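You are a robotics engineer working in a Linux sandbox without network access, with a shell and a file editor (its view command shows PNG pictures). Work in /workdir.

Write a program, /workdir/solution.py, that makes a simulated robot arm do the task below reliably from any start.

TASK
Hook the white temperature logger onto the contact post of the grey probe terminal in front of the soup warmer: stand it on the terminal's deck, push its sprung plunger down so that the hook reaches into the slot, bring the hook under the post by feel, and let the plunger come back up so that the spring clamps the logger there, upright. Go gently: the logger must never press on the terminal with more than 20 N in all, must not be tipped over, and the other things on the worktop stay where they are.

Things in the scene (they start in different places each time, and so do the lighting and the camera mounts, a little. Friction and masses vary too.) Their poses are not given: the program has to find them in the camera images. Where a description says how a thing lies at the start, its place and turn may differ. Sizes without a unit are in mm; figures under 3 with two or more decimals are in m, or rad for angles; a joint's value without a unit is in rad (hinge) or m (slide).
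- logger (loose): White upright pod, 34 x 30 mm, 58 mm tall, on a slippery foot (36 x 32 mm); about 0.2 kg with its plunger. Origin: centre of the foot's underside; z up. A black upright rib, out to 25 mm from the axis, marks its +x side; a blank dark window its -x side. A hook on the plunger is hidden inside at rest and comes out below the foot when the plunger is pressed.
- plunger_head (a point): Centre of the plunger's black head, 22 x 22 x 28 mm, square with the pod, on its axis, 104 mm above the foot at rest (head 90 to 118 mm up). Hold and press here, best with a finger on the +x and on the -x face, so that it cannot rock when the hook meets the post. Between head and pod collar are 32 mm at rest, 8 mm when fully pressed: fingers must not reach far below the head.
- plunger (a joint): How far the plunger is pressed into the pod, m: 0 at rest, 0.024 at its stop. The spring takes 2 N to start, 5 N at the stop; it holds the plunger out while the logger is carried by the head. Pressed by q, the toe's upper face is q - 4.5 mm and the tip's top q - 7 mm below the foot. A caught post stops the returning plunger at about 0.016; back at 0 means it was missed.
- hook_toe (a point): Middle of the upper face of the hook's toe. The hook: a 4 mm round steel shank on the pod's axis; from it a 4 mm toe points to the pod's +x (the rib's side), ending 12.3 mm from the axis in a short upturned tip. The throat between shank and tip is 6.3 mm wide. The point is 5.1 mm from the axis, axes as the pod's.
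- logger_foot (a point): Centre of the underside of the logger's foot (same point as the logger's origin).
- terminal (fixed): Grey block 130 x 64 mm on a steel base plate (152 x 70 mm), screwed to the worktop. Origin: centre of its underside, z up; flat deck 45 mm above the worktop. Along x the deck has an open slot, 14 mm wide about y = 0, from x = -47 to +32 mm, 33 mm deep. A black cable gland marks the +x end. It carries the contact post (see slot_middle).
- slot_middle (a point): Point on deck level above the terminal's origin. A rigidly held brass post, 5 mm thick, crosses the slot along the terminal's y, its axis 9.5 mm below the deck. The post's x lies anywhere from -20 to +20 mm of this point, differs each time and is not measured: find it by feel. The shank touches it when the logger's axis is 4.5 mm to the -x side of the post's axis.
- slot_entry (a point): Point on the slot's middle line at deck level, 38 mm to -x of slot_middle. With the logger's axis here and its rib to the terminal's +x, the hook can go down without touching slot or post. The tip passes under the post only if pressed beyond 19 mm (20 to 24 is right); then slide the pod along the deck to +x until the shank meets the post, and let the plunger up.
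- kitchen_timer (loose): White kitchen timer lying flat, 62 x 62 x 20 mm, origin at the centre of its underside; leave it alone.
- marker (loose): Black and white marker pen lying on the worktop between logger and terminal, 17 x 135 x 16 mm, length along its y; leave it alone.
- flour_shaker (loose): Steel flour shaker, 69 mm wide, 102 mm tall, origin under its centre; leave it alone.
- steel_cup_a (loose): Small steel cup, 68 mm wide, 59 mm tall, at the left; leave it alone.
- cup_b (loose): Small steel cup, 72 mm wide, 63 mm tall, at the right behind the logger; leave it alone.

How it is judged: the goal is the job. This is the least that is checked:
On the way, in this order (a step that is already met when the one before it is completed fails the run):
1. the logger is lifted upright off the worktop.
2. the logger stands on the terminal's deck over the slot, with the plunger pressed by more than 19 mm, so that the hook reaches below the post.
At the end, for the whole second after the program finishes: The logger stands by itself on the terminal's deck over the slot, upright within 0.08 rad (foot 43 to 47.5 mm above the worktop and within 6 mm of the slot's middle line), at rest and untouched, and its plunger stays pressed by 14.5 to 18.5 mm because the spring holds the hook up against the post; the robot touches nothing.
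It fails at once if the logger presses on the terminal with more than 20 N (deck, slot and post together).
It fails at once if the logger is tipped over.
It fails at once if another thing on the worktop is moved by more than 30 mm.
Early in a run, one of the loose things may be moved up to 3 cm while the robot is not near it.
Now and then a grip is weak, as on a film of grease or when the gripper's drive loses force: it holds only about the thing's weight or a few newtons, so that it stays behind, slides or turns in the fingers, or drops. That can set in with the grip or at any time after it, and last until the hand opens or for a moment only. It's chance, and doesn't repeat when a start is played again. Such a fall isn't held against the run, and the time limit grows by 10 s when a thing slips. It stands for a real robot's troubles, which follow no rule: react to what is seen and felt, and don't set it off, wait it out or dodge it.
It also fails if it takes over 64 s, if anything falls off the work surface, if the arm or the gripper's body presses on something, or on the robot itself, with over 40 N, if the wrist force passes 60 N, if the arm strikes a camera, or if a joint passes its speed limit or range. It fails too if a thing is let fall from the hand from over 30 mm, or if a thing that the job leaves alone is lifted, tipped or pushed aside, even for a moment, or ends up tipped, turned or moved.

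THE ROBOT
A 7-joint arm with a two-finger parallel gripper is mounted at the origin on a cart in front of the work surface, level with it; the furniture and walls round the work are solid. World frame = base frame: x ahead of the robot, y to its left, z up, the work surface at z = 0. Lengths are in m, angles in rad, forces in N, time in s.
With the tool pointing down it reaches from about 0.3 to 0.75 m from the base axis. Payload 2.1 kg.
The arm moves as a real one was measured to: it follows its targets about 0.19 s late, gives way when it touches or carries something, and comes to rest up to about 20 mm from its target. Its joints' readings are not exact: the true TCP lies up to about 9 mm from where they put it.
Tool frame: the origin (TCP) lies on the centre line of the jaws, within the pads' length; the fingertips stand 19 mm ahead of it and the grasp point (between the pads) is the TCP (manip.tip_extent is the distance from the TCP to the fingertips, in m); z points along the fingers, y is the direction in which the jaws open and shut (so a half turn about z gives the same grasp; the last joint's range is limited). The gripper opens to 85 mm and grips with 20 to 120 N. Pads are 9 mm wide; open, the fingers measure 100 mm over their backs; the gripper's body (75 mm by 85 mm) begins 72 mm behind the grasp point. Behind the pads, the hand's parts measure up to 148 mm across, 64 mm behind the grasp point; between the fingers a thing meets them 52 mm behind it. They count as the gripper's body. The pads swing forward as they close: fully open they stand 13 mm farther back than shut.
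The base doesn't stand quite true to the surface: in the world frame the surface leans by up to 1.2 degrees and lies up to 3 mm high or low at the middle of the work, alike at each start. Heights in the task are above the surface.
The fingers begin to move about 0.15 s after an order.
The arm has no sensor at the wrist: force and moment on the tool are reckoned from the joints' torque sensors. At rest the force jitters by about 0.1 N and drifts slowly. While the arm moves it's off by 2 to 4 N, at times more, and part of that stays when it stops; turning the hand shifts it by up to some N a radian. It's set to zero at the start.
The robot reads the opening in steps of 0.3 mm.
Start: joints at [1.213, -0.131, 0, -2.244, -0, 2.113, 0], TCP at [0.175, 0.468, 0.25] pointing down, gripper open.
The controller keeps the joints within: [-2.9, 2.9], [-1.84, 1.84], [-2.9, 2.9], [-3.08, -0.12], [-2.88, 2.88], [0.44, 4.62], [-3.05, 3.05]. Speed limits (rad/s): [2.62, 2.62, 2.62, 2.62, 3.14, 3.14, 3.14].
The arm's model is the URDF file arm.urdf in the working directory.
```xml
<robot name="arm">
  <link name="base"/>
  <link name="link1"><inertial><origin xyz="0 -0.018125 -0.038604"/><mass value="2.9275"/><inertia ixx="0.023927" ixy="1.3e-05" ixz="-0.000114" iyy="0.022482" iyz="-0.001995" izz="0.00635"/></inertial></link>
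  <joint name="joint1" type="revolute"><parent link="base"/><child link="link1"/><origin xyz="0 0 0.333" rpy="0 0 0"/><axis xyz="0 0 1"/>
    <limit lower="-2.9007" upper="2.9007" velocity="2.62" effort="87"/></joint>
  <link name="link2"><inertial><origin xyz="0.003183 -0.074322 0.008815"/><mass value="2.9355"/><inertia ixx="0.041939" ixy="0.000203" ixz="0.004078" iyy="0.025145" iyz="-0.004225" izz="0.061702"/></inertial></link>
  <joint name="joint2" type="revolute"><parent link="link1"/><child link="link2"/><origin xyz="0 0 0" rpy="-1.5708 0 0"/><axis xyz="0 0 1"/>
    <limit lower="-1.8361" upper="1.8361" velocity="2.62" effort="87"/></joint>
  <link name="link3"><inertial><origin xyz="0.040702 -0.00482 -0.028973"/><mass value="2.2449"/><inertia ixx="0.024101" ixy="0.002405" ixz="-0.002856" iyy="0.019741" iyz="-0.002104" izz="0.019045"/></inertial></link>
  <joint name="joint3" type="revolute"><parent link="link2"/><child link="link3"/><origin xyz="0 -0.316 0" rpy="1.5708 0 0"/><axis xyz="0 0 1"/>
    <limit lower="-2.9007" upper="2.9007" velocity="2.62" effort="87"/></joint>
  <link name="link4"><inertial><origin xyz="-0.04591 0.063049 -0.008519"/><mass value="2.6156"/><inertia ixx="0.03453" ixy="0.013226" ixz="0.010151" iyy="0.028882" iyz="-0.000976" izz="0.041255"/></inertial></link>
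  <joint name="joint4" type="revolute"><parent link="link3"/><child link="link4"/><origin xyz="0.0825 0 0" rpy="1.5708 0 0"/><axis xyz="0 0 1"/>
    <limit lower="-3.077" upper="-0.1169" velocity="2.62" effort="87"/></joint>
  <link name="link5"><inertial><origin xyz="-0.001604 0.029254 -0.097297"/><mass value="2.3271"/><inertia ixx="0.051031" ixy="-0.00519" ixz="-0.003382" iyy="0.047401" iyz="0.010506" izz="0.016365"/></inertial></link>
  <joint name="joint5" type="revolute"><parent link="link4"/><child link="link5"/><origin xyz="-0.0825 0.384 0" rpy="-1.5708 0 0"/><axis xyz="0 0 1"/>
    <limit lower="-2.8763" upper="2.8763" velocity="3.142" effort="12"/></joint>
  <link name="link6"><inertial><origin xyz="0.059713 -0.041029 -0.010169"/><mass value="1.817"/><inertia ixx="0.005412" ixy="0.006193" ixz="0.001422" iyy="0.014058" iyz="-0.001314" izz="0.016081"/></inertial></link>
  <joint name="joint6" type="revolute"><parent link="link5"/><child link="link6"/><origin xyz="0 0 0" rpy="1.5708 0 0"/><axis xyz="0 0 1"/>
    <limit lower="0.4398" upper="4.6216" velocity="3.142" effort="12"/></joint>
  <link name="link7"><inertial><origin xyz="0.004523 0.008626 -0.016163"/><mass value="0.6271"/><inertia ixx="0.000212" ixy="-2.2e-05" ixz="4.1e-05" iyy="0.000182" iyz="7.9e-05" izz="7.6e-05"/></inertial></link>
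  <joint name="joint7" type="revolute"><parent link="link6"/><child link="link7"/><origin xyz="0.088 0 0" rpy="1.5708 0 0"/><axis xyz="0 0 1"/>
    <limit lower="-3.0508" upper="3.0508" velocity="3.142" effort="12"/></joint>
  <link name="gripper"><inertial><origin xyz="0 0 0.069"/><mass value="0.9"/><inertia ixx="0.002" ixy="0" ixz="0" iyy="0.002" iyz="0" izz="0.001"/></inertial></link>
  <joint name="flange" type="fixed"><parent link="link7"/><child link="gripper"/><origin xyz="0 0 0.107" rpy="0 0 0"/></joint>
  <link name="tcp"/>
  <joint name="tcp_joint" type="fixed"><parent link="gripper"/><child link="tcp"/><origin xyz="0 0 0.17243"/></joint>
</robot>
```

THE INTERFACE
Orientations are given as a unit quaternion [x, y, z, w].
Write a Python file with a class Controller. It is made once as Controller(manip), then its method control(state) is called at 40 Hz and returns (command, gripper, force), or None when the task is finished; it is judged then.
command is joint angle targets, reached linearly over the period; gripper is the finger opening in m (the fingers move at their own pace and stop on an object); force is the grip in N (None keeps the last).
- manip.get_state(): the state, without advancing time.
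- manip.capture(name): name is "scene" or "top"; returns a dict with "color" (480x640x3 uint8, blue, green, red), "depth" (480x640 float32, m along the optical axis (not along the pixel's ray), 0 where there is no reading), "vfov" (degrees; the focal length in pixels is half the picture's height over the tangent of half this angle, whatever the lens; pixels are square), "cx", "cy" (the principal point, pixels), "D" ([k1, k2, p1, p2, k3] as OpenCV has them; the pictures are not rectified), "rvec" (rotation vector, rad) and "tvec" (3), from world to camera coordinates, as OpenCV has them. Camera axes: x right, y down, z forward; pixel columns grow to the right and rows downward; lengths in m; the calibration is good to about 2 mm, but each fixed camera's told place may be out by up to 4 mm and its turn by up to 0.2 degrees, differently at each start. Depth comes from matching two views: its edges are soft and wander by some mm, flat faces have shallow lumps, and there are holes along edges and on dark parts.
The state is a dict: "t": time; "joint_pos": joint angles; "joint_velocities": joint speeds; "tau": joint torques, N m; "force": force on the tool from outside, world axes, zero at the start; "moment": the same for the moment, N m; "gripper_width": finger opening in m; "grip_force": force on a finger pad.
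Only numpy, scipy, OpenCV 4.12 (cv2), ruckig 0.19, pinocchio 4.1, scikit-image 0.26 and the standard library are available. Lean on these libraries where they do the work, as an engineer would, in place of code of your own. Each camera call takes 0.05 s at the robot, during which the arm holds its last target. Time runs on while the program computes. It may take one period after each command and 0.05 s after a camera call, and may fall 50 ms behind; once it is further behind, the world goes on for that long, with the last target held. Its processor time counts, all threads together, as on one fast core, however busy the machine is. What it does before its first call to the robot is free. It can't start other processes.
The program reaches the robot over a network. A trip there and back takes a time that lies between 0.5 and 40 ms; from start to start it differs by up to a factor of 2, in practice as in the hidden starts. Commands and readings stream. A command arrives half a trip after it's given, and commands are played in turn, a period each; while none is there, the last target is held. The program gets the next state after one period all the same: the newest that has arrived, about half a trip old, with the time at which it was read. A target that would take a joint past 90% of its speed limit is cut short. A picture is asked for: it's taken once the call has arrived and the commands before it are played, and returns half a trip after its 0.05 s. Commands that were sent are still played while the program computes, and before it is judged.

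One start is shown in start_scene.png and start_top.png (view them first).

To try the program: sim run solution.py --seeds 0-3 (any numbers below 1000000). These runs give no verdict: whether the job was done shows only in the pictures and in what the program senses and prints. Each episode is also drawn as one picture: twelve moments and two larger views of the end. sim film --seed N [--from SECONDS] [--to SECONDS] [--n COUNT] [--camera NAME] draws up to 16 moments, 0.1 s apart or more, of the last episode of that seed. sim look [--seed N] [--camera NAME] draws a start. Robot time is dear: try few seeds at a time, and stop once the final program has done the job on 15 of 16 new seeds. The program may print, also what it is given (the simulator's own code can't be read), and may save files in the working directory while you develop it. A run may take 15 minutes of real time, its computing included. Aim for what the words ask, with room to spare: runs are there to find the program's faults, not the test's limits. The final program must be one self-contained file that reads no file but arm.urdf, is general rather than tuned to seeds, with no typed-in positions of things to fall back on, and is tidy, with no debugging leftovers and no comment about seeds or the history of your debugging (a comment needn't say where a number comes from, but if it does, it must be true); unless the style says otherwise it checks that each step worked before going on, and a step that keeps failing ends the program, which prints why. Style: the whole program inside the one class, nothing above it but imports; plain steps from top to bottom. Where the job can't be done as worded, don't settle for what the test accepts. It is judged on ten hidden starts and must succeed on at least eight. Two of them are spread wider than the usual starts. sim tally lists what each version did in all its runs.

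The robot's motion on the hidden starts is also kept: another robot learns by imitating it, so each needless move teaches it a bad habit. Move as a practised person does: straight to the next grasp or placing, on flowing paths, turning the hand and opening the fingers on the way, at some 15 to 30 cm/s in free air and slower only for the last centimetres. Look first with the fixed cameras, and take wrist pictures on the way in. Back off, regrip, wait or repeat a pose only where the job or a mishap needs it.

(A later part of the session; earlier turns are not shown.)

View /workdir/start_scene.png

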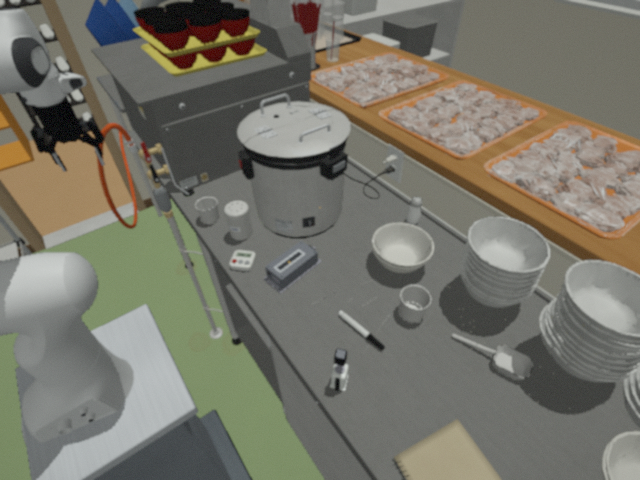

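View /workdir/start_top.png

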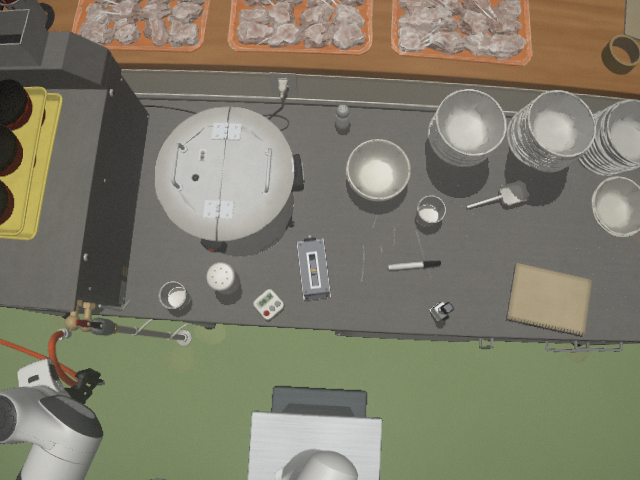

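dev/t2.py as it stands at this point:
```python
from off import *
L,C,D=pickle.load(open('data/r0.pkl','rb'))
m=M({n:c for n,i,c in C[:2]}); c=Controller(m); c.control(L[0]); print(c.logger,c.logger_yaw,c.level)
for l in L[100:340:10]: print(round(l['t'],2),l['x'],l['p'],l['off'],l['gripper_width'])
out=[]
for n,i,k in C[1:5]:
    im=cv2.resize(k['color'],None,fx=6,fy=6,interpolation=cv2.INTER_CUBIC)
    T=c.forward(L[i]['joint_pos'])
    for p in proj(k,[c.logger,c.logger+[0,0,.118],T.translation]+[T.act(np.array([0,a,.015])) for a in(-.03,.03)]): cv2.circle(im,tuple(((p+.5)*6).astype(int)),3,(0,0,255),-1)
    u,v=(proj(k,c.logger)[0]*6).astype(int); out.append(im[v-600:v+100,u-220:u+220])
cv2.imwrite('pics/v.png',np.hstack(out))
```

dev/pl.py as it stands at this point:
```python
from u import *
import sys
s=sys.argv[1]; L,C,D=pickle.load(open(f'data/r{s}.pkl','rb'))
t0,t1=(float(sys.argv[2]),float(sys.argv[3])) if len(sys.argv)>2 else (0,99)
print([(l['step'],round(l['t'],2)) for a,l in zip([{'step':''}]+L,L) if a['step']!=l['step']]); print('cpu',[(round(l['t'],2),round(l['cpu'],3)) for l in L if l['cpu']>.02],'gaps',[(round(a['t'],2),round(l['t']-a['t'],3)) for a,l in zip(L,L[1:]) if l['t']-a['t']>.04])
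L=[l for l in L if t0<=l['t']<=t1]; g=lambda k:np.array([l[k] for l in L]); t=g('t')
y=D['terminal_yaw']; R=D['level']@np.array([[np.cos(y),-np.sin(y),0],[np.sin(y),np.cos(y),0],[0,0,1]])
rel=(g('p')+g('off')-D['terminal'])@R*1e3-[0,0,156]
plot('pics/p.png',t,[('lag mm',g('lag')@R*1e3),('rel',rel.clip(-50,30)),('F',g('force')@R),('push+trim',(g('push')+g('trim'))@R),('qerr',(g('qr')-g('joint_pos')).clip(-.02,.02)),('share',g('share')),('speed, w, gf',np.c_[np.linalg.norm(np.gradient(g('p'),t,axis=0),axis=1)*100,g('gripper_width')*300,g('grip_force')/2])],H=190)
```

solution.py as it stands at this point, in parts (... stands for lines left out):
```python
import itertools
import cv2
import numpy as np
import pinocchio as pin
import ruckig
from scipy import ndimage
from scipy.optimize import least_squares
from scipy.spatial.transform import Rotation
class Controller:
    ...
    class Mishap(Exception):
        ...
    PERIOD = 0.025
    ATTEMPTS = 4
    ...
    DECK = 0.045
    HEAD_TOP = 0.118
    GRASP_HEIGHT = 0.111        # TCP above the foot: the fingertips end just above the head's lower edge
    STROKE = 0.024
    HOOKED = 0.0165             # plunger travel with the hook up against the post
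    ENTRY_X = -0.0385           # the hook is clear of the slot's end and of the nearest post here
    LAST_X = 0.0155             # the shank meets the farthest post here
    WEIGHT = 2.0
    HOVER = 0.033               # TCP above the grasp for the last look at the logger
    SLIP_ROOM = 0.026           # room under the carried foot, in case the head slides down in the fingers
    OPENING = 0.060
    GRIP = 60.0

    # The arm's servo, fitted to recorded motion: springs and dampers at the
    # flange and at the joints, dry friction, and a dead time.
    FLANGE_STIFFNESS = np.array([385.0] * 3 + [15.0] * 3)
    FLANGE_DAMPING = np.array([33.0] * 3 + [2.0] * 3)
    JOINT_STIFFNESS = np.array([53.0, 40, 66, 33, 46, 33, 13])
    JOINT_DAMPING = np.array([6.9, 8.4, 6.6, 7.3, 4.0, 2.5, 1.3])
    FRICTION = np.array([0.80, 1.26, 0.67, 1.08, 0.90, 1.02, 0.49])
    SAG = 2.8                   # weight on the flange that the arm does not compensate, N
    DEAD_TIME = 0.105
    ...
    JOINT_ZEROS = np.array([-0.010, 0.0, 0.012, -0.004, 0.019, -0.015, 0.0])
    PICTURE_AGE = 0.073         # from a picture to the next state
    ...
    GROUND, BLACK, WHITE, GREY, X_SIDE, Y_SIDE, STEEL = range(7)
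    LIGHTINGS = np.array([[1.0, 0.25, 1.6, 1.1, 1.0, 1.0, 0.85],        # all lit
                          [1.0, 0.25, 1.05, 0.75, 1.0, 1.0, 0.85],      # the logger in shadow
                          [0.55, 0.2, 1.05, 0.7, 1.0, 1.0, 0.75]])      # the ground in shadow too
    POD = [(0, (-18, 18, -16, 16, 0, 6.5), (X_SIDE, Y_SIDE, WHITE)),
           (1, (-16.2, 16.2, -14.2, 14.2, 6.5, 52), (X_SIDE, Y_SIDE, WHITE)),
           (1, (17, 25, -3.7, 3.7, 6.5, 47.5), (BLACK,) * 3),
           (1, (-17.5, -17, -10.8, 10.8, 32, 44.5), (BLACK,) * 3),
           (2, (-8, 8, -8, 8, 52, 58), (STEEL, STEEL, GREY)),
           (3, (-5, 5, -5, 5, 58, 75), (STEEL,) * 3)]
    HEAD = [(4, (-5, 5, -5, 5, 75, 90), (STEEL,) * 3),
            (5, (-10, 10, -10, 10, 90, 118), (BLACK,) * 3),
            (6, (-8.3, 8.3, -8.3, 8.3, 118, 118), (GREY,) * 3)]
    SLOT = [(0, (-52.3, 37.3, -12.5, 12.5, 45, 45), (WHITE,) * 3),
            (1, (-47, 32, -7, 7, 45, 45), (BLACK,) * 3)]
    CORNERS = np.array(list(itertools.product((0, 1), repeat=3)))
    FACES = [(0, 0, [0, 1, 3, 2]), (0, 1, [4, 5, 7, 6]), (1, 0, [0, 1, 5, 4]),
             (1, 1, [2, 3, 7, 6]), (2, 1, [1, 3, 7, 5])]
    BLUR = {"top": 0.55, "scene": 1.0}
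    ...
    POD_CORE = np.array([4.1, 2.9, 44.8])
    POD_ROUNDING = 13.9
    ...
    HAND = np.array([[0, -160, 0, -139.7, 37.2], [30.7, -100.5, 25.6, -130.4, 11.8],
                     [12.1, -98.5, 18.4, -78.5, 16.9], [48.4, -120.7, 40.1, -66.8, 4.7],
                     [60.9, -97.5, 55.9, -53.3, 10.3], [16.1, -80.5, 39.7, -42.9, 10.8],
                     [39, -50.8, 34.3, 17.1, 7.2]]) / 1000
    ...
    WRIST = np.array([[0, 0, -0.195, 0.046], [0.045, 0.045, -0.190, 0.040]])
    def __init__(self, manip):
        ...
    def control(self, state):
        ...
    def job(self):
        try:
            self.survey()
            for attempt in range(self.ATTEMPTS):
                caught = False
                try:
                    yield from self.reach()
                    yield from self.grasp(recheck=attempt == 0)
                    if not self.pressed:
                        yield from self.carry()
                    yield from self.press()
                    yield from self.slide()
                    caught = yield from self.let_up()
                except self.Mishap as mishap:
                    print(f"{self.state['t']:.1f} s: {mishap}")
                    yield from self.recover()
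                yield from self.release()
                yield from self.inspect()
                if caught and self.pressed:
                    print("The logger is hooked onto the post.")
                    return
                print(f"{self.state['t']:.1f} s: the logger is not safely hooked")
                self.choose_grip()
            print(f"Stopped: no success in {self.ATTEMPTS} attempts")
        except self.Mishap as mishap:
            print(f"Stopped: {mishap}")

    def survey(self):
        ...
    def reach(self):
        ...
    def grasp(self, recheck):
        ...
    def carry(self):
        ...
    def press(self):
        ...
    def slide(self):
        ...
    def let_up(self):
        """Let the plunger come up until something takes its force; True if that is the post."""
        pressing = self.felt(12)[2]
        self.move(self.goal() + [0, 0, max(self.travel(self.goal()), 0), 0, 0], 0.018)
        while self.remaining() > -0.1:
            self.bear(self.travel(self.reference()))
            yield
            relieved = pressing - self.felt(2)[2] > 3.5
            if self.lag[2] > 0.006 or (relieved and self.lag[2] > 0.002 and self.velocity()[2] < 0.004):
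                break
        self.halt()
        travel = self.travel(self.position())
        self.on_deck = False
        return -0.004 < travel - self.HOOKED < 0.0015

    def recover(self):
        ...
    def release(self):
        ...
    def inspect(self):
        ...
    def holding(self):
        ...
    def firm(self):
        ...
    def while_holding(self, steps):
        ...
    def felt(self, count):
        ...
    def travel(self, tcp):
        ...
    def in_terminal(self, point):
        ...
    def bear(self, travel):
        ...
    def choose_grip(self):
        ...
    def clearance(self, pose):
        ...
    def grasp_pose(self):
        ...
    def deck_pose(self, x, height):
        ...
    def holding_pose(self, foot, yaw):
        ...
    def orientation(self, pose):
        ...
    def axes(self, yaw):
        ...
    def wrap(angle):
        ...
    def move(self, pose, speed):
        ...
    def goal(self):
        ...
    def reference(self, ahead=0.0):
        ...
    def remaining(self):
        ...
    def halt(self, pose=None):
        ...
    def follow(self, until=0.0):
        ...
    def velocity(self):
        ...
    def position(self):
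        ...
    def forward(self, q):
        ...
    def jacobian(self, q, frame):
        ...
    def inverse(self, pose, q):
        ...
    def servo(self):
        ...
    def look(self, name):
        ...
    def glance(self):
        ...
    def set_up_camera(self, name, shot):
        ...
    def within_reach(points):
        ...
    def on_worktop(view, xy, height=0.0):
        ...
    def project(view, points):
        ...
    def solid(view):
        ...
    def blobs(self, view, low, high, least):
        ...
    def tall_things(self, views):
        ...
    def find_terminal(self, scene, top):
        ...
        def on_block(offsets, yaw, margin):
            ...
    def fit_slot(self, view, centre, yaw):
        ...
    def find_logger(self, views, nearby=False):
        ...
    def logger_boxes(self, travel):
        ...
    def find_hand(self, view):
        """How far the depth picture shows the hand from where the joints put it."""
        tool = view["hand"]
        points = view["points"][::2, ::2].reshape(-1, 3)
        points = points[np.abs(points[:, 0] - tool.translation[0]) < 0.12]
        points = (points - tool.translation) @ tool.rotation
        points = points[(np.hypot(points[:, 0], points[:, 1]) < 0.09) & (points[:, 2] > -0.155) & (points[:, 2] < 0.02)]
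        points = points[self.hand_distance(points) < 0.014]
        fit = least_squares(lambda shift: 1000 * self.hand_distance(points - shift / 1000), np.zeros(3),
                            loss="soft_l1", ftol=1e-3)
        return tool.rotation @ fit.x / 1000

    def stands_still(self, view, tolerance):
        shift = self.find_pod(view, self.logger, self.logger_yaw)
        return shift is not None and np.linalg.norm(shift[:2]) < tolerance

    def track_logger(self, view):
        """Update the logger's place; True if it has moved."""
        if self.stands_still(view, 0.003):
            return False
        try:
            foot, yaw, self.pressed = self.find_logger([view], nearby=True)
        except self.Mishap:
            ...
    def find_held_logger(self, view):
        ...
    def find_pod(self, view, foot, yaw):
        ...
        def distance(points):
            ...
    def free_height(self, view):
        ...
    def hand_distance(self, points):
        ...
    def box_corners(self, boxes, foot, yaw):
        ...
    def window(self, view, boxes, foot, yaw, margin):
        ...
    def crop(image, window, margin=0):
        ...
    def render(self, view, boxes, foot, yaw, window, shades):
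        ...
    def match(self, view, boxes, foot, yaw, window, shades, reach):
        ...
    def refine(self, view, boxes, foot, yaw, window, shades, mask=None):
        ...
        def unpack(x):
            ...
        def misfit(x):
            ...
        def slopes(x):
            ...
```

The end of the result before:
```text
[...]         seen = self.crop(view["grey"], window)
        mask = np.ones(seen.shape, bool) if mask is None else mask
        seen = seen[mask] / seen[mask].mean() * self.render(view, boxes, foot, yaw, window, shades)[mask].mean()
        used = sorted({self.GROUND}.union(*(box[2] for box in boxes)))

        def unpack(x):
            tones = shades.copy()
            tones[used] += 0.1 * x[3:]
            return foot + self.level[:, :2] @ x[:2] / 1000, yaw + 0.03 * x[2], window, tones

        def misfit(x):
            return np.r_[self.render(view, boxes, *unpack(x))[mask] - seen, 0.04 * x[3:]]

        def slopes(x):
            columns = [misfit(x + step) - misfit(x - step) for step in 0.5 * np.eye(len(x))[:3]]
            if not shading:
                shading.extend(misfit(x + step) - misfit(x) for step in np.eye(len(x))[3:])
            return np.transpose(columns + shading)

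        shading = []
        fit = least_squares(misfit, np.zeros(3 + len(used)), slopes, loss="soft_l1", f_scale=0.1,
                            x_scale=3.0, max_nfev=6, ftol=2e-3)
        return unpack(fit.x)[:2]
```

```bash
cd /workdir; python3 - <<'E'
s=open('solution.py').read()
def rep(a,b):
    global s
    assert s.count(a)==1,(s.count(a),a); s=s.replace(a,b)
rep("# The arm's servo, fitted to recorded motion: springs and dampers at the\n    # flange and at the joints, dry friction, and a dead time.","# A model of the arm's servo that matches its recorded motion: springs and dampers\n    # at the flange and at the joints, dry friction, and a dead time.")
rep("travel - self.HOOKED < 0.0015","travel - self.HOOKED < 0.0008")
rep('''                    print("The logger is hooked onto the post.")
''','''                    x, y, _ = 1000 * self.in_terminal(self.logger)
                    print(f"The logger is hooked onto the post, at x = {x:.1f} mm, y = {y:.1f} mm of the terminal.")
''')
rep('''    def stands_still(self, view, tolerance):
''','''    def stands_still(self, view, tolerance):
        """False if the pod is seen to have left its place; True also if the arm hides that place."""
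        window = self.window(view, self.POD, self.logger, self.logger_yaw, -3)
        if np.median(self.crop(view["height"], window)) > self.logger[2] + 0.1:
            return True
''')
rep('''        points = points[self.hand_distance(points) < 0.014]
''','''        points = points[self.hand_distance(points) < 0.014]
        if len(points) < 50:
            raise self.Mishap("the hand is not to be seen")
''')
open('solution.py','w').write(s)
E
sed -n 305,480p solution.py; sim run solution.py --seeds 100-107
```

```text
        """See where the logger stands and whether its plunger stays pressed."""
        try:
            found = self.find_logger([(yield from self.glance())])
        except self.Mishap:
            # The fingers may hide its head.
            self.move(self.goal() + [0, 0, 0.08, 0, 0], 0.20)
            yield from self.follow()
            found = self.find_logger([(yield from self.glance())])
        self.logger, self.logger_yaw, self.pressed = found

    def holding(self):
        return 0.015 < self.state["gripper_width"] < 0.027

    def firm(self):
        return self.state["grip_force"] > 0.3 * self.GRIP

    def while_holding(self, steps):
        for _ in steps:
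            if not self.holding():
                raise self.Mishap("the logger slipped out of the fingers")
            yield

    def felt(self, count):
        return np.mean([reading["force"] for reading in self.readings[-count:]], axis=0)

    def travel(self, tcp):
        """How far the hand is below the height at which the logger touches the deck."""
        return self.DECK + self.GRASP_HEIGHT - self.in_terminal(tcp[:3] + self.offset)[2]

    def in_terminal(self, point):
        return (point - self.terminal) @ self.axes(self.terminal_yaw)

    def bear(self, travel):
        """Exert the force that the logger takes with its head `travel` below touchdown."""
        self.push = np.array([0, 0, -np.interp(travel, [-0.002, 0.002, self.STROKE], [-self.WEIGHT, 2.0, 5.0])])

    # ------------------------------------------------------------ hand poses

    def choose_grip(self):
        """Of the grips on the head's x faces, take the one with least turning that clears the obstacles."""
        options = []
        for side, lean in itertools.product((-np.pi / 2, np.pi / 2), (0, -0.12, 0.12, -0.24, 0.24)):
            self.side, self.lean = side, lean
            pick = self.grasp_pose()
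            places = [self.deck_pose(x, height) for x in np.linspace(self.ENTRY_X, self.LAST_X, 3)
                      for height in (0.02, -self.STROKE)]
            arriving = 0.8 * places[0] + 0.2 * np.r_[pick[:2], places[0][2], pick[3:]]
            room = min(self.clearance(pose) for pose in places + [arriving])
            turning = 0.4 * abs(pick[3] - self.goal()[3]) + abs(places[0][3] - pick[3])
            twist = abs(np.sin(pick[3] - self.logger_yaw - side)) + abs(np.sin(places[0][3] - self.terminal_yaw - side))
            options.append((turning + 4 * abs(lean) + 20 * twist + 1000 * max(0.015 - room, 0), side, lean))
        _, self.side, self.lean = min(options)

    def clearance(self, pose):
        points = (self.obstacles - pose[:3] - self.offset) @ self.orientation(pose)
        points = points[np.hypot(points[:, 0], points[:, 1]) < 0.125]
        wrist = np.linalg.norm(points[:, None] - self.WRIST[:, :3], axis=2) - self.WRIST[:, 3]
        gaps = np.minimum(self.hand_distance(points), wrist.min(axis=1))
        return np.sort(np.r_[gaps, [1.0] * 3])[2]

    def grasp_pose(self):
        return self.holding_pose(self.logger - self.level[:, 2] * self.pressed, self.logger_yaw)

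    def deck_pose(self, x, height):
        """Hand pose for the logger at x along the slot, `height` above touchdown on the deck."""
        foot = self.terminal + self.axes(self.terminal_yaw) @ [x, 0, self.DECK + height]
        return self.holding_pose(foot, self.terminal_yaw)

    def holding_pose(self, foot, yaw):
        azimuth = np.arctan2(foot[1], foot[0])
        last_joint = np.clip(self.wrap(azimuth - yaw - self.side), -2.95, 2.95)
        tcp = foot + self.level[:, 2] * self.GRASP_HEIGHT - self.offset
        return np.r_[tcp, azimuth - last_joint, self.lean]

    def orientation(self, pose):
        return self.level @ pin.rpy.rpyToMatrix(np.pi, pose[4], pose[3])

    def axes(self, yaw):
        return self.level @ pin.rpy.rpyToMatrix(0, 0, yaw)

    @staticmethod
    def wrap(angle):
        return (angle + np.pi) % (2 * np.pi) - np.pi

    # ----------------------------------------------------------------- motion

    def move(self, pose, speed):
        """Add a smooth stroke from the present goal to `pose`; strokes that overlap blend."""
        change = pose - self.goal()
        length = max(np.linalg.norm(change[:3]), 1e-4)
        turn = max(np.linalg.norm(change[3:]), 1e-4)
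        limits = ruckig.InputParameter(1)
        limits.target_position = [1.0]
        limits.max_velocity = [min(speed / length, 1.6 / turn)]
        limits.max_acceleration = [min(0.6 / length, 3.5 / turn)]
        limits.max_jerk = [min(2.5 / length, 14 / turn)]
        profile = ruckig.Trajectory(1)
        ruckig.Ruckig(1).calculate(limits, profile)
        self.moves.append((self.clock, change, profile))

    def goal(self):
        return self.origin + sum(change for _, change, _ in self.moves)

    def reference(self, ahead=0.0):
        return self.origin + sum(
            change * profile.at_time(np.clip(self.clock + ahead - start, 0, profile.duration))[0][0]
            for start, change, profile in self.moves)

    def remaining(self):
        return max(start + profile.duration for start, _, profile in self.moves) - self.clock

    def halt(self, pose=None):
        """Drop the strokes under way and stay at `pose`, or else where the hand is."""
        self.origin = np.r_[self.position(), self.reference()[3:]] if pose is None else pose
        self.moves, self.pace, self.lag = [], 1.0, np.zeros(3)
        self.q = self.inverse(self.origin, self.q)
        self.sent = []

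    def follow(self, until=0.0):
        while self.remaining() > until:
            yield

    def velocity(self):
        earlier = self.readings[-4]
        way = self.position() - self.forward(earlier["joint_pos"]).translation
        return way / (self.state["t"] - earlier["t"])

    def position(self):
        return self.forward(self.state["joint_pos"]).translation

    def forward(self, q):
        pin.forwardKinematics(self.model, self.data, q)
        return pin.SE3(pin.updateFramePlacement(self.model, self.data, self.tcp))

    def jacobian(self, q, frame):
        return pin.computeFrameJacobian(self.model, self.data, q, frame, pin.LOCAL_WORLD_ALIGNED)

    def inverse(self, pose, q):
        """Joint angles near q for a hand pose, with the third joint left as it is."""
        q, free, wanted = q.copy(), [0, 1, 3, 4, 5, 6], self.orientation(pose)
        for _ in range(3):
            now = self.forward(q)
            error = np.r_[pose[:3] - now.translation, pin.log3(wanted @ now.rotation.T)]
            q[free] += np.linalg.solve(self.jacobian(q, self.tcp)[:, free], error)
        return q

    def servo(self):
        """Joint targets that make the soft, sticky arm follow the reference and exert self.push."""
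        dt = self.PERIOD
        self.clock += dt * self.pace
        q = self.q = self.inverse(self.reference(), self.q)
        before, after = (self.inverse(self.reference(ahead * self.pace), q) for ahead in (-dt, dt))
        speed, acceleration = (after - before) / (2 * dt), (after - 2 * q + before) / dt ** 2

        now = self.state["t"]
        self.sent = self.sent[-12:] + [np.r_[now + self.DEAD_TIME, q]]
        times, *columns = np.transpose(self.sent)
        error = np.array([np.interp(now, times, column) for column in columns]) - self.state["joint_pos"]
        at_tcp, at_flange = self.jacobian(q, self.tcp)[:3], self.jacobian(q, self.flange)
        self.lag = at_tcp @ error

        # Friction is met in the direction in which each joint should move.
        urge = speed + 2.5 * (error - np.clip(error, -0.0005, 0.0005))
        self.friction_share = np.clip(self.friction_share + np.clip(urge * dt / 0.001, -0.35, 0.35), -1, 1)
        self.trim = np.clip(self.trim + 800 * dt * np.clip(self.lag, -0.003, 0.003), -2.0, 2.0)

        stiffness = at_flange.T * self.FLANGE_STIFFNESS @ at_flange + np.diag(self.JOINT_STIFFNESS)
        damping = at_flange.T * self.FLANGE_DAMPING @ at_flange + np.diag(self.JOINT_DAMPING)
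        inertial = pin.rnea(self.model, self.data, q, speed, acceleration).copy()
        inertial -= pin.computeGeneralizedGravity(self.model, self.data, q)
        torque = (inertial + damping @ speed + self.FRICTION * self.friction_share
                  + at_flange[2] * self.SAG + at_tcp.T @ (self.push + self.trim))
        eased_in = min(self.clock / 0.3, 1)
        target = q + eased_in * np.linalg.solve(stiffness, torque) + (1 - eased_in) * self.start_gap
        return np.clip(target, self.model.lowerPositionLimit + 0.02, self.model.upperPositionLimit - 0.02)

seed 100: ran (15.14 s, 0.25 s of it while the program computed)
  peaks (forces smoothed over 0.04 s; joint_speed as a share of its limit): {'wrist_N': 7.75, 'joint_speed': 0.59}
  printed:
    The logger is hooked onto the post, at x = 3.0 mm, y = -1.0 mm of the terminal.
seed 101: ran (13.58 s, 0.19 s of it while the program computed)
  peaks (forces smoothed over 0.04 s; joint_speed as a share of its limit): {'wrist_N': 9.02, 'joint_speed': 0.48}
  printed:
    The logger is hooked onto the post, at x = -13.5 mm, y = -3.0 mm of the terminal.
seed 102: ran (13.92 s, 0.26 s of it while the program computed)
  peaks (forces smoothed over 0.04 s; joint_speed as a share of its limit): {'wrist_N': 8.17, 'joint_speed': 0.56}
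  printed:
    The logger is hooked onto the post, at x = -10.0 mm, y = 0.5 mm of the terminal.
seed 103: ran (14.92 s, 0.24 s of it while the program computed)
  peaks (forces smoothed over 0.04 s; joint_speed as a share of its limit): {'wrist_N': 8.1, 'joint_speed': 0.37}
  printed:
    The logger is hooked onto the post, at x = 8.9 mm, y = 0.3 mm of the terminal.
seed 104: ran (14.51 s, 0.12 s of it while the program computed)
  peaks (forces smoothed over 0.04 s; joint_speed as a share of its limit): {'wrist_N': 9.69, 'joint_speed': 0.34}
  printed:
    The logger is hooked onto the post, at x = -6.1 mm, y = -0.1 mm of the terminal.
seed 105: ran (14.07 s, 0.22 s of it while the program computed)
  peaks (forces smoothed over 0.04 s; joint_speed as a share of its limit): {'wrist_N': 8.32, 'joint_speed': 0.33}
  printed:
    The logger is hooked onto the post, at x = 5.3 mm, y = 0.9 mm of the terminal.
seed 106: ran (15.41 s, 0.17 s of it while the program computed)
  peaks (forces smoothed over 0.04 s; joint_speed as a share of its limit): {'wrist_N': 7.88, 'joint_speed': 0.52}
  printed:
    The logger is hooked onto the post, at x = 15.9 mm, y = 1.0 mm of the terminal.
seed 107: ran (15.73 s, 0.26 s of it while the program computed)
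  peaks (forces smoothed over 0.04 s; joint_speed as a share of its limit): {'wrist_N': 8.25, 'joint_speed': 0.45}
  printed:
    The logger is hooked onto the post, at x = 10.5 mm, y = -1.4 mm of the terminal.
seed 100 drawn, picture: /workdir/pics/film_38_100.png
seed 101 drawn, picture: /workdir/pics/film_38_101.png
seed 102 drawn, picture: /workdir/pics/film_38_102.png
seed 103 drawn, picture: /workdir/pics/film_38_103.png
seed 104 drawn, picture: /workdir/pics/film_38_104.png
seed 105 drawn, picture: /workdir/pics/film_38_105.png
seed 106 drawn, picture: /workdir/pics/film_38_106.png
seed 107 drawn, picture: /workdir/pics/film_38_107.png
8 run
```

```bash
cd /workdir; sim run solution.py --seeds 108-115; sim tally | tail -4
python3 - <<'E'
import cv2,glob,numpy as np
T=[]
for s in range(100,116):
    im=cv2.imread(sorted(glob.glob(f'pics/film_*_{s}.png'))[-1]); c=cv2.resize(im[675+150:675+320,600+215:600+385],None,fx=2.6,fy=2.6,interpolation=cv2.INTER_CUBIC); cv2.putText(c,str(s),(5,20),0,.7,(0,255,255),2); T.append(c)
cv2.imwrite('pics/v.png',np.vstack([np.hstack(T[i:i+4]) for i in range(0,16,4)]))
E
```

View /workdir/pics/v.png

```text
seed 108: ran (13.12 s, 0.23 s of it while the program computed)
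  peaks (forces smoothed over 0.04 s; joint_speed as a share of its limit): {'wrist_N': 8.51, 'joint_speed': 0.35}
  printed:
    The logger is hooked onto the post, at x = -14.7 mm, y = 0.7 mm of the terminal.
seed 109: ran (15.12 s, 0.27 s of it while the program computed)
  peaks (forces smoothed over 0.04 s; joint_speed as a share of its limit): {'wrist_N': 6.96, 'joint_speed': 0.67}
  printed:
    The logger is hooked onto the post, at x = -0.8 mm, y = -0.5 mm of the terminal.
seed 110: ran (13.87 s, 0.23 s of it while the program computed)
  peaks (forces smoothed over 0.04 s; joint_speed as a share of its limit): {'wrist_N': 8.01, 'joint_speed': 0.42}
  printed:
    The logger is hooked onto the post, at x = -14.6 mm, y = -1.1 mm of the terminal.
seed 111: ran (15.93 s, 0.18 s of it while the program computed)
  peaks (forces smoothed over 0.04 s; joint_speed as a share of its limit): {'wrist_N': 8.16, 'joint_speed': 0.6}
  printed:
    The logger is hooked onto the post, at x = 6.3 mm, y = 1.4 mm of the terminal.
seed 112: ran (14.6 s, 0.17 s of it while the program computed)
  peaks (forces smoothed over 0.04 s; joint_speed as a share of its limit): {'wrist_N': 9.26, 'joint_speed': 0.46}
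  printed:
    The logger is hooked onto the post, at x = -21.4 mm, y = -0.0 mm of the terminal.
seed 113: ran (14.23 s, 0.16 s of it while the program computed)
  peaks (forces smoothed over 0.04 s; joint_speed as a share of its limit): {'wrist_N': 9.56, 'joint_speed': 0.36}
  printed:
    The logger is hooked onto the post, at x = -5.8 mm, y = -0.3 mm of the terminal.
seed 114: ran (14.73 s, 0.17 s of it while the program computed)
  peaks (forces smoothed over 0.04 s; joint_speed as a share of its limit): {'wrist_N': 9.16, 'joint_speed': 0.38}
  printed:
    The logger is hooked onto the post, at x = -12.4 mm, y = 1.4 mm of the terminal.
seed 115: ran (14.61 s, 0.23 s of it while the program computed)
  peaks (forces smoothed over 0.04 s; joint_speed as a share of its limit): {'wrist_N': 7.72, 'joint_speed': 0.59}
  printed:
    The logger is hooked onto the post, at x = -24.5 mm, y = -0.2 mm of the terminal.
seed 108 drawn, picture: /workdir/pics/film_46_108.png
seed 109 drawn, picture: /workdir/pics/film_46_109.png
seed 110 drawn, picture: /workdir/pics/film_46_110.png
seed 111 drawn, picture: /workdir/pics/film_46_111.png
seed 112 drawn, picture: /workdir/pics/film_46_112.png
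seed 113 drawn, picture: /workdir/pics/film_46_113.png
seed 114 drawn, picture: /workdir/pics/film_46_114.png
seed 115 drawn, picture: /workdir/pics/film_46_115.png
8 run
version 3, dev/log.py: 3 runs, on seeds 0-1; peak wrist force 12 N, highest fall 2 mm, largest shift of a thing to be left alone 0 mm
version 4, dev/log.py: 14 runs, on seeds 2-15; peak wrist force 10 N, highest fall 0 mm, largest shift of a thing to be left alone 0 mm
version 5, dev/log.py: 7 runs, on seeds 16-22; peak wrist force 10 N, highest fall 30 mm, largest shift of a thing to be left alone 46 mm
version 6, solution.py as it stands: 16 runs, on seeds 100-115; peak wrist force 10 N, highest fall 0 mm, largest shift of a thing to be left alone 0 mm
```

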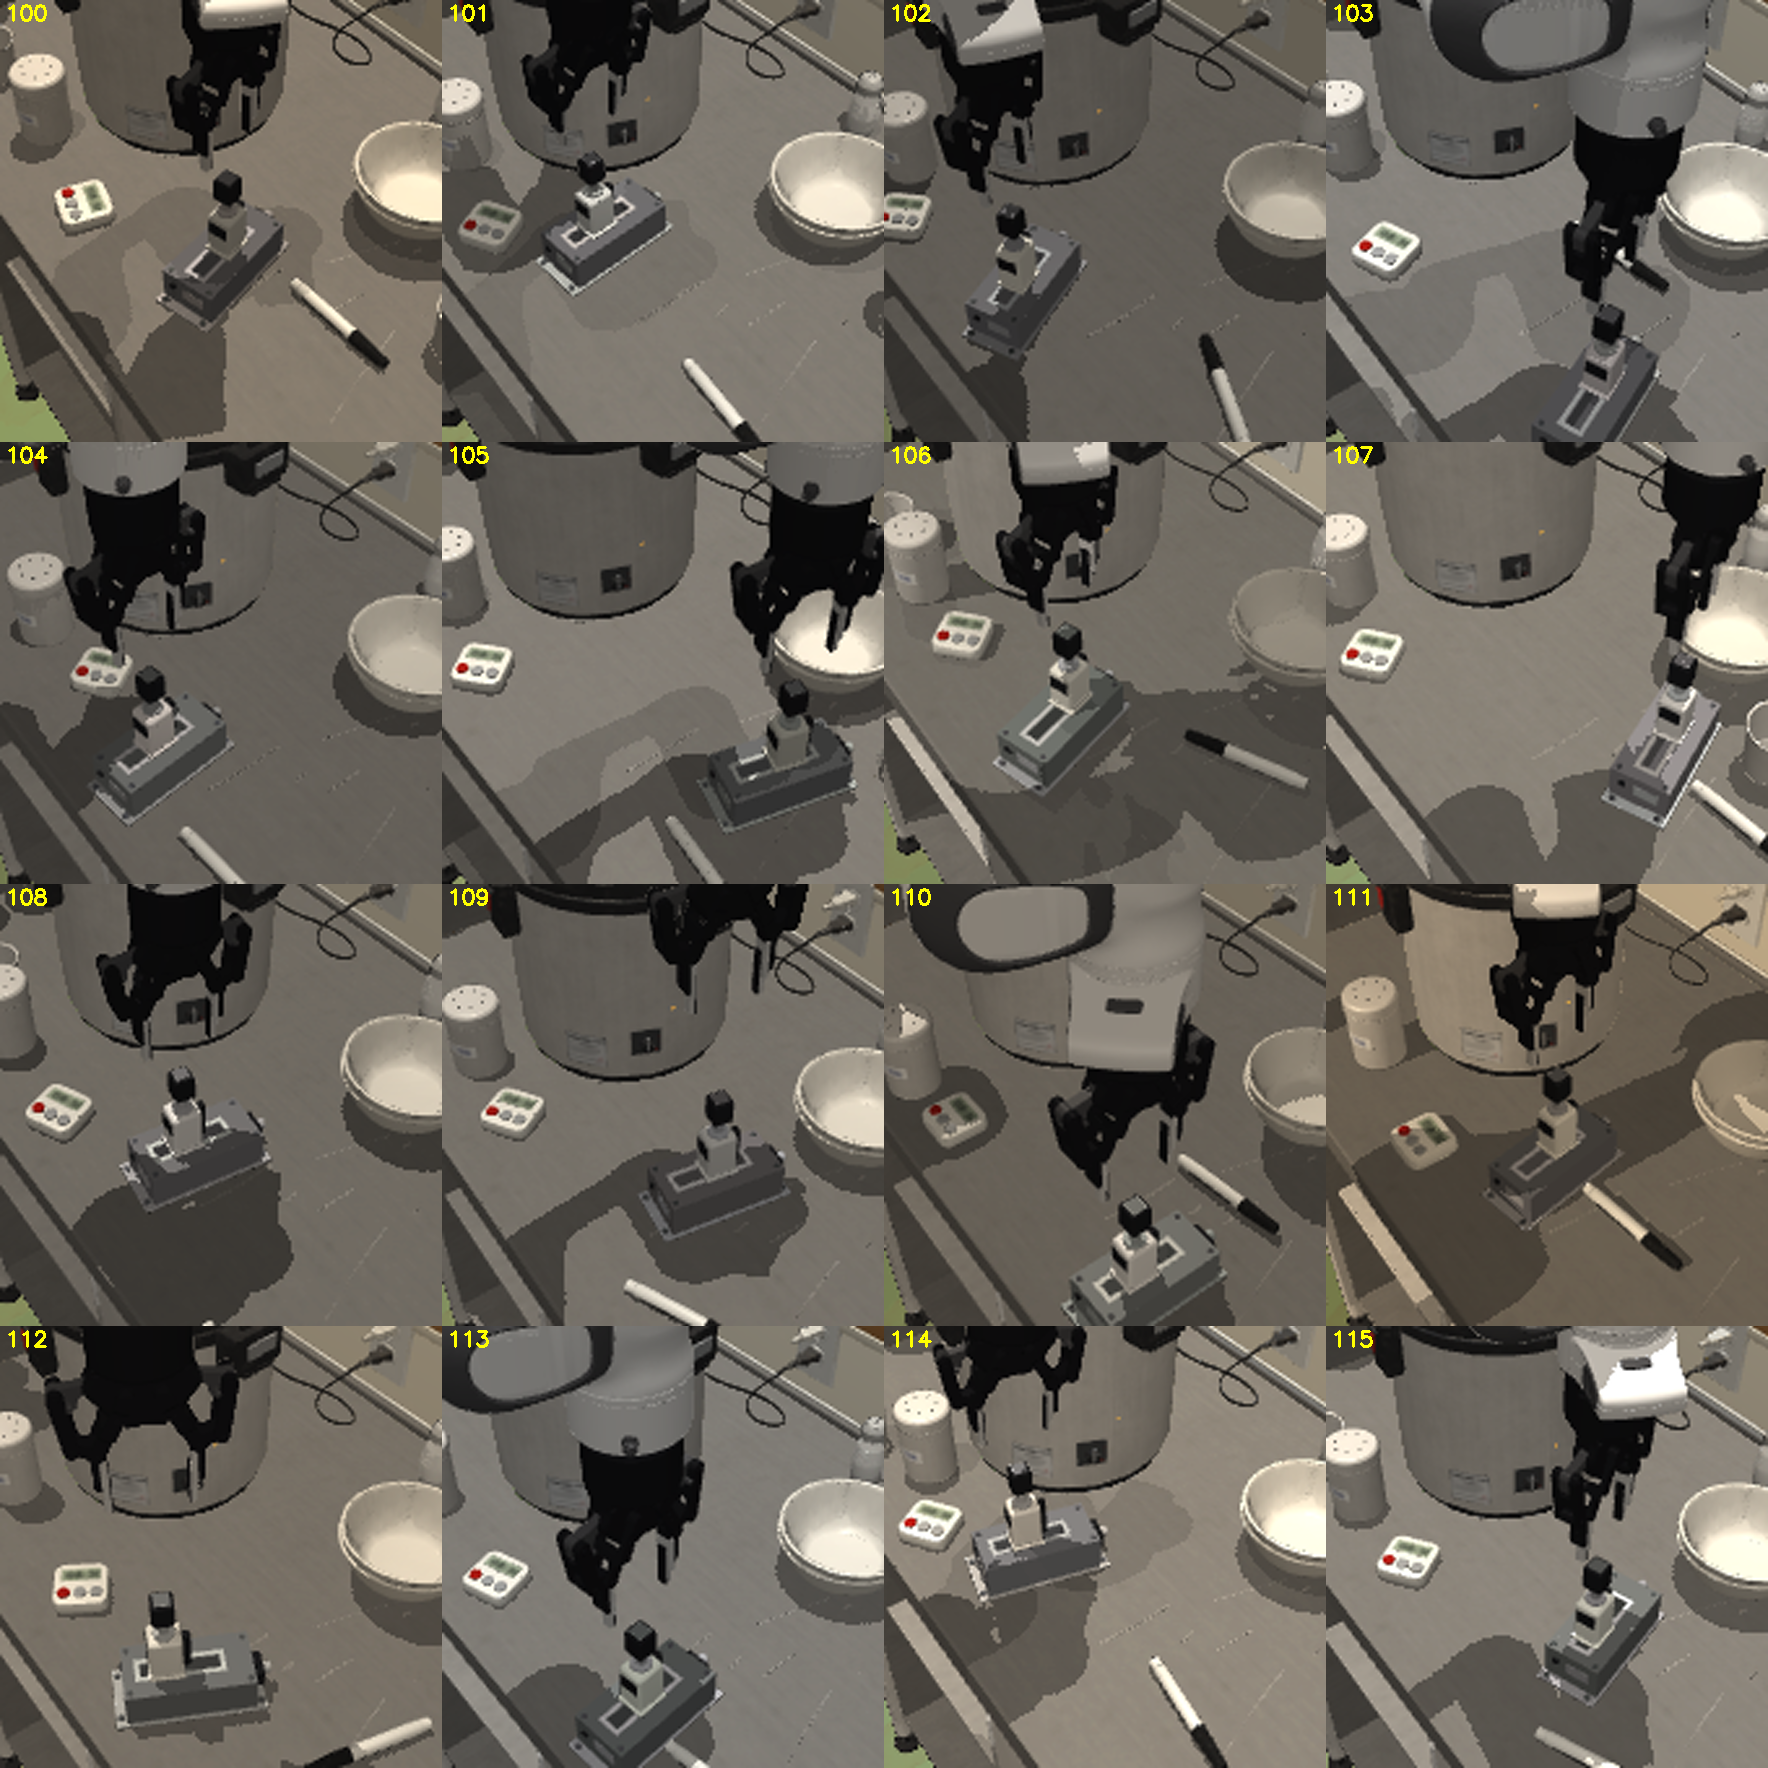

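```bash
cd /workdir; python3 - <<'E'
import pickle,cv2,numpy as np
T=[]
for s in range(16,23):
    L,C,D=pickle.load(open(f'data/r{s}.pkl','rb')); a,b=[c['color'][190:440,170:470].mean(2) for c in (C[1][2],C[-1][2])]
    im=np.dstack([a,a,b]).astype('u1').copy(); cv2.putText(im,str(s),(5,20),0,.7,(0,255,255),2); T.append(im)
T.append(T[0]*0); cv2.imwrite('pics/v.png',cv2.resize(np.vstack([np.hstack(T[:4]),np.hstack(T[4:])]),None,fx=1.5,fy=1.5))
E
grep -n "print\|seed" solution.py
```

View /workdir/pics/v.png

```text
134:                    print(f"{self.state['t']:.1f} s: {mishap}")
140:                    print(f"The logger is hooked onto the post, at x = {x:.1f} mm, y = {y:.1f} mm of the terminal.")
142:                print(f"{self.state['t']:.1f} s: the logger is not safely hooked")
144:            print(f"Stopped: no success in {self.ATTEMPTS} attempts")
146:            print(f"Stopped: {mishap}")
```

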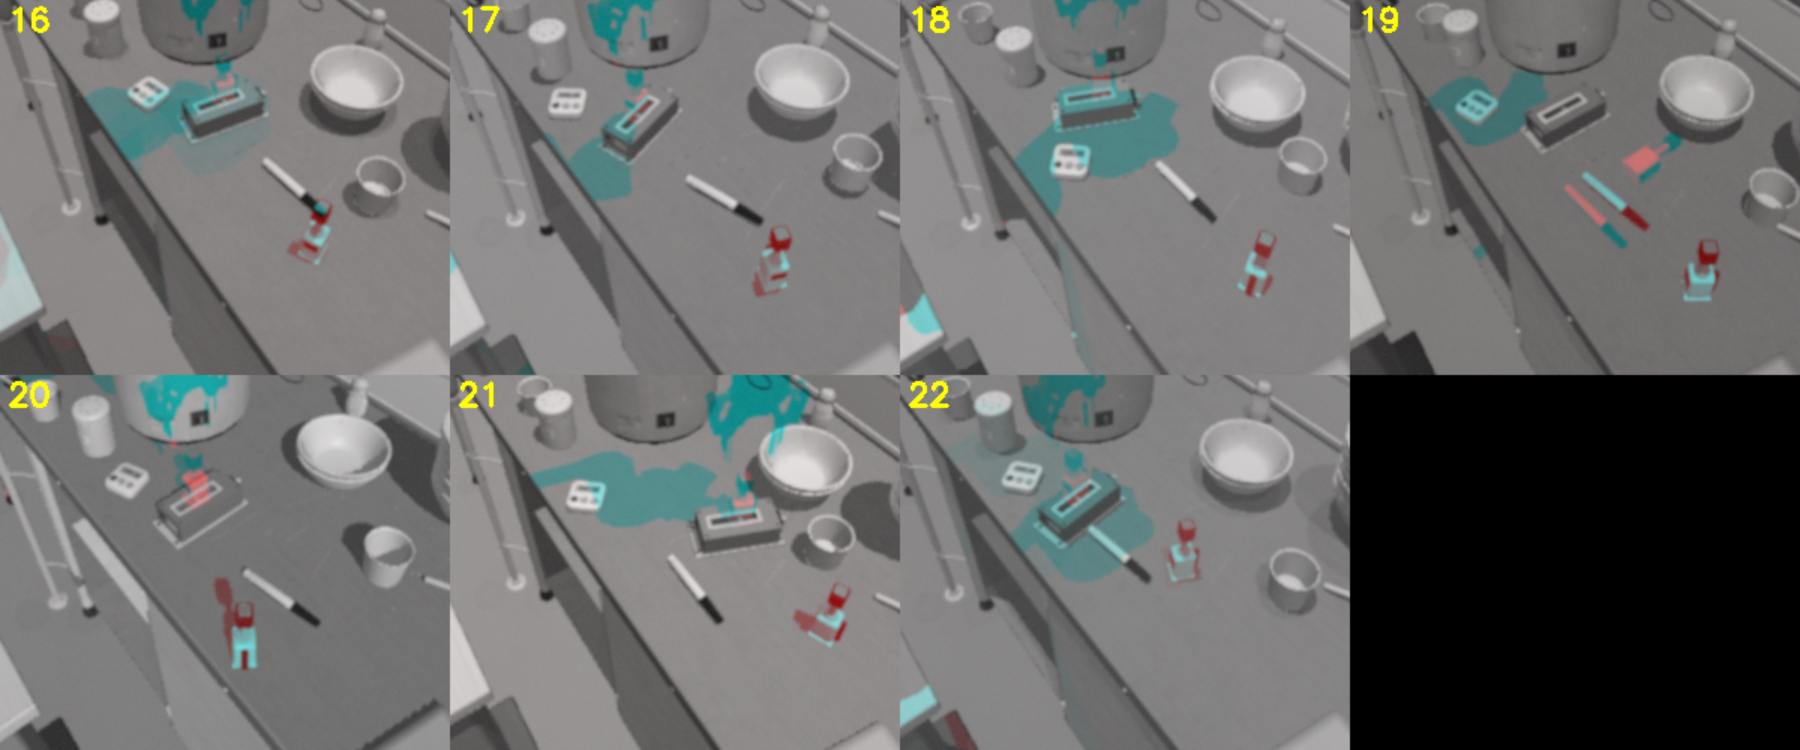

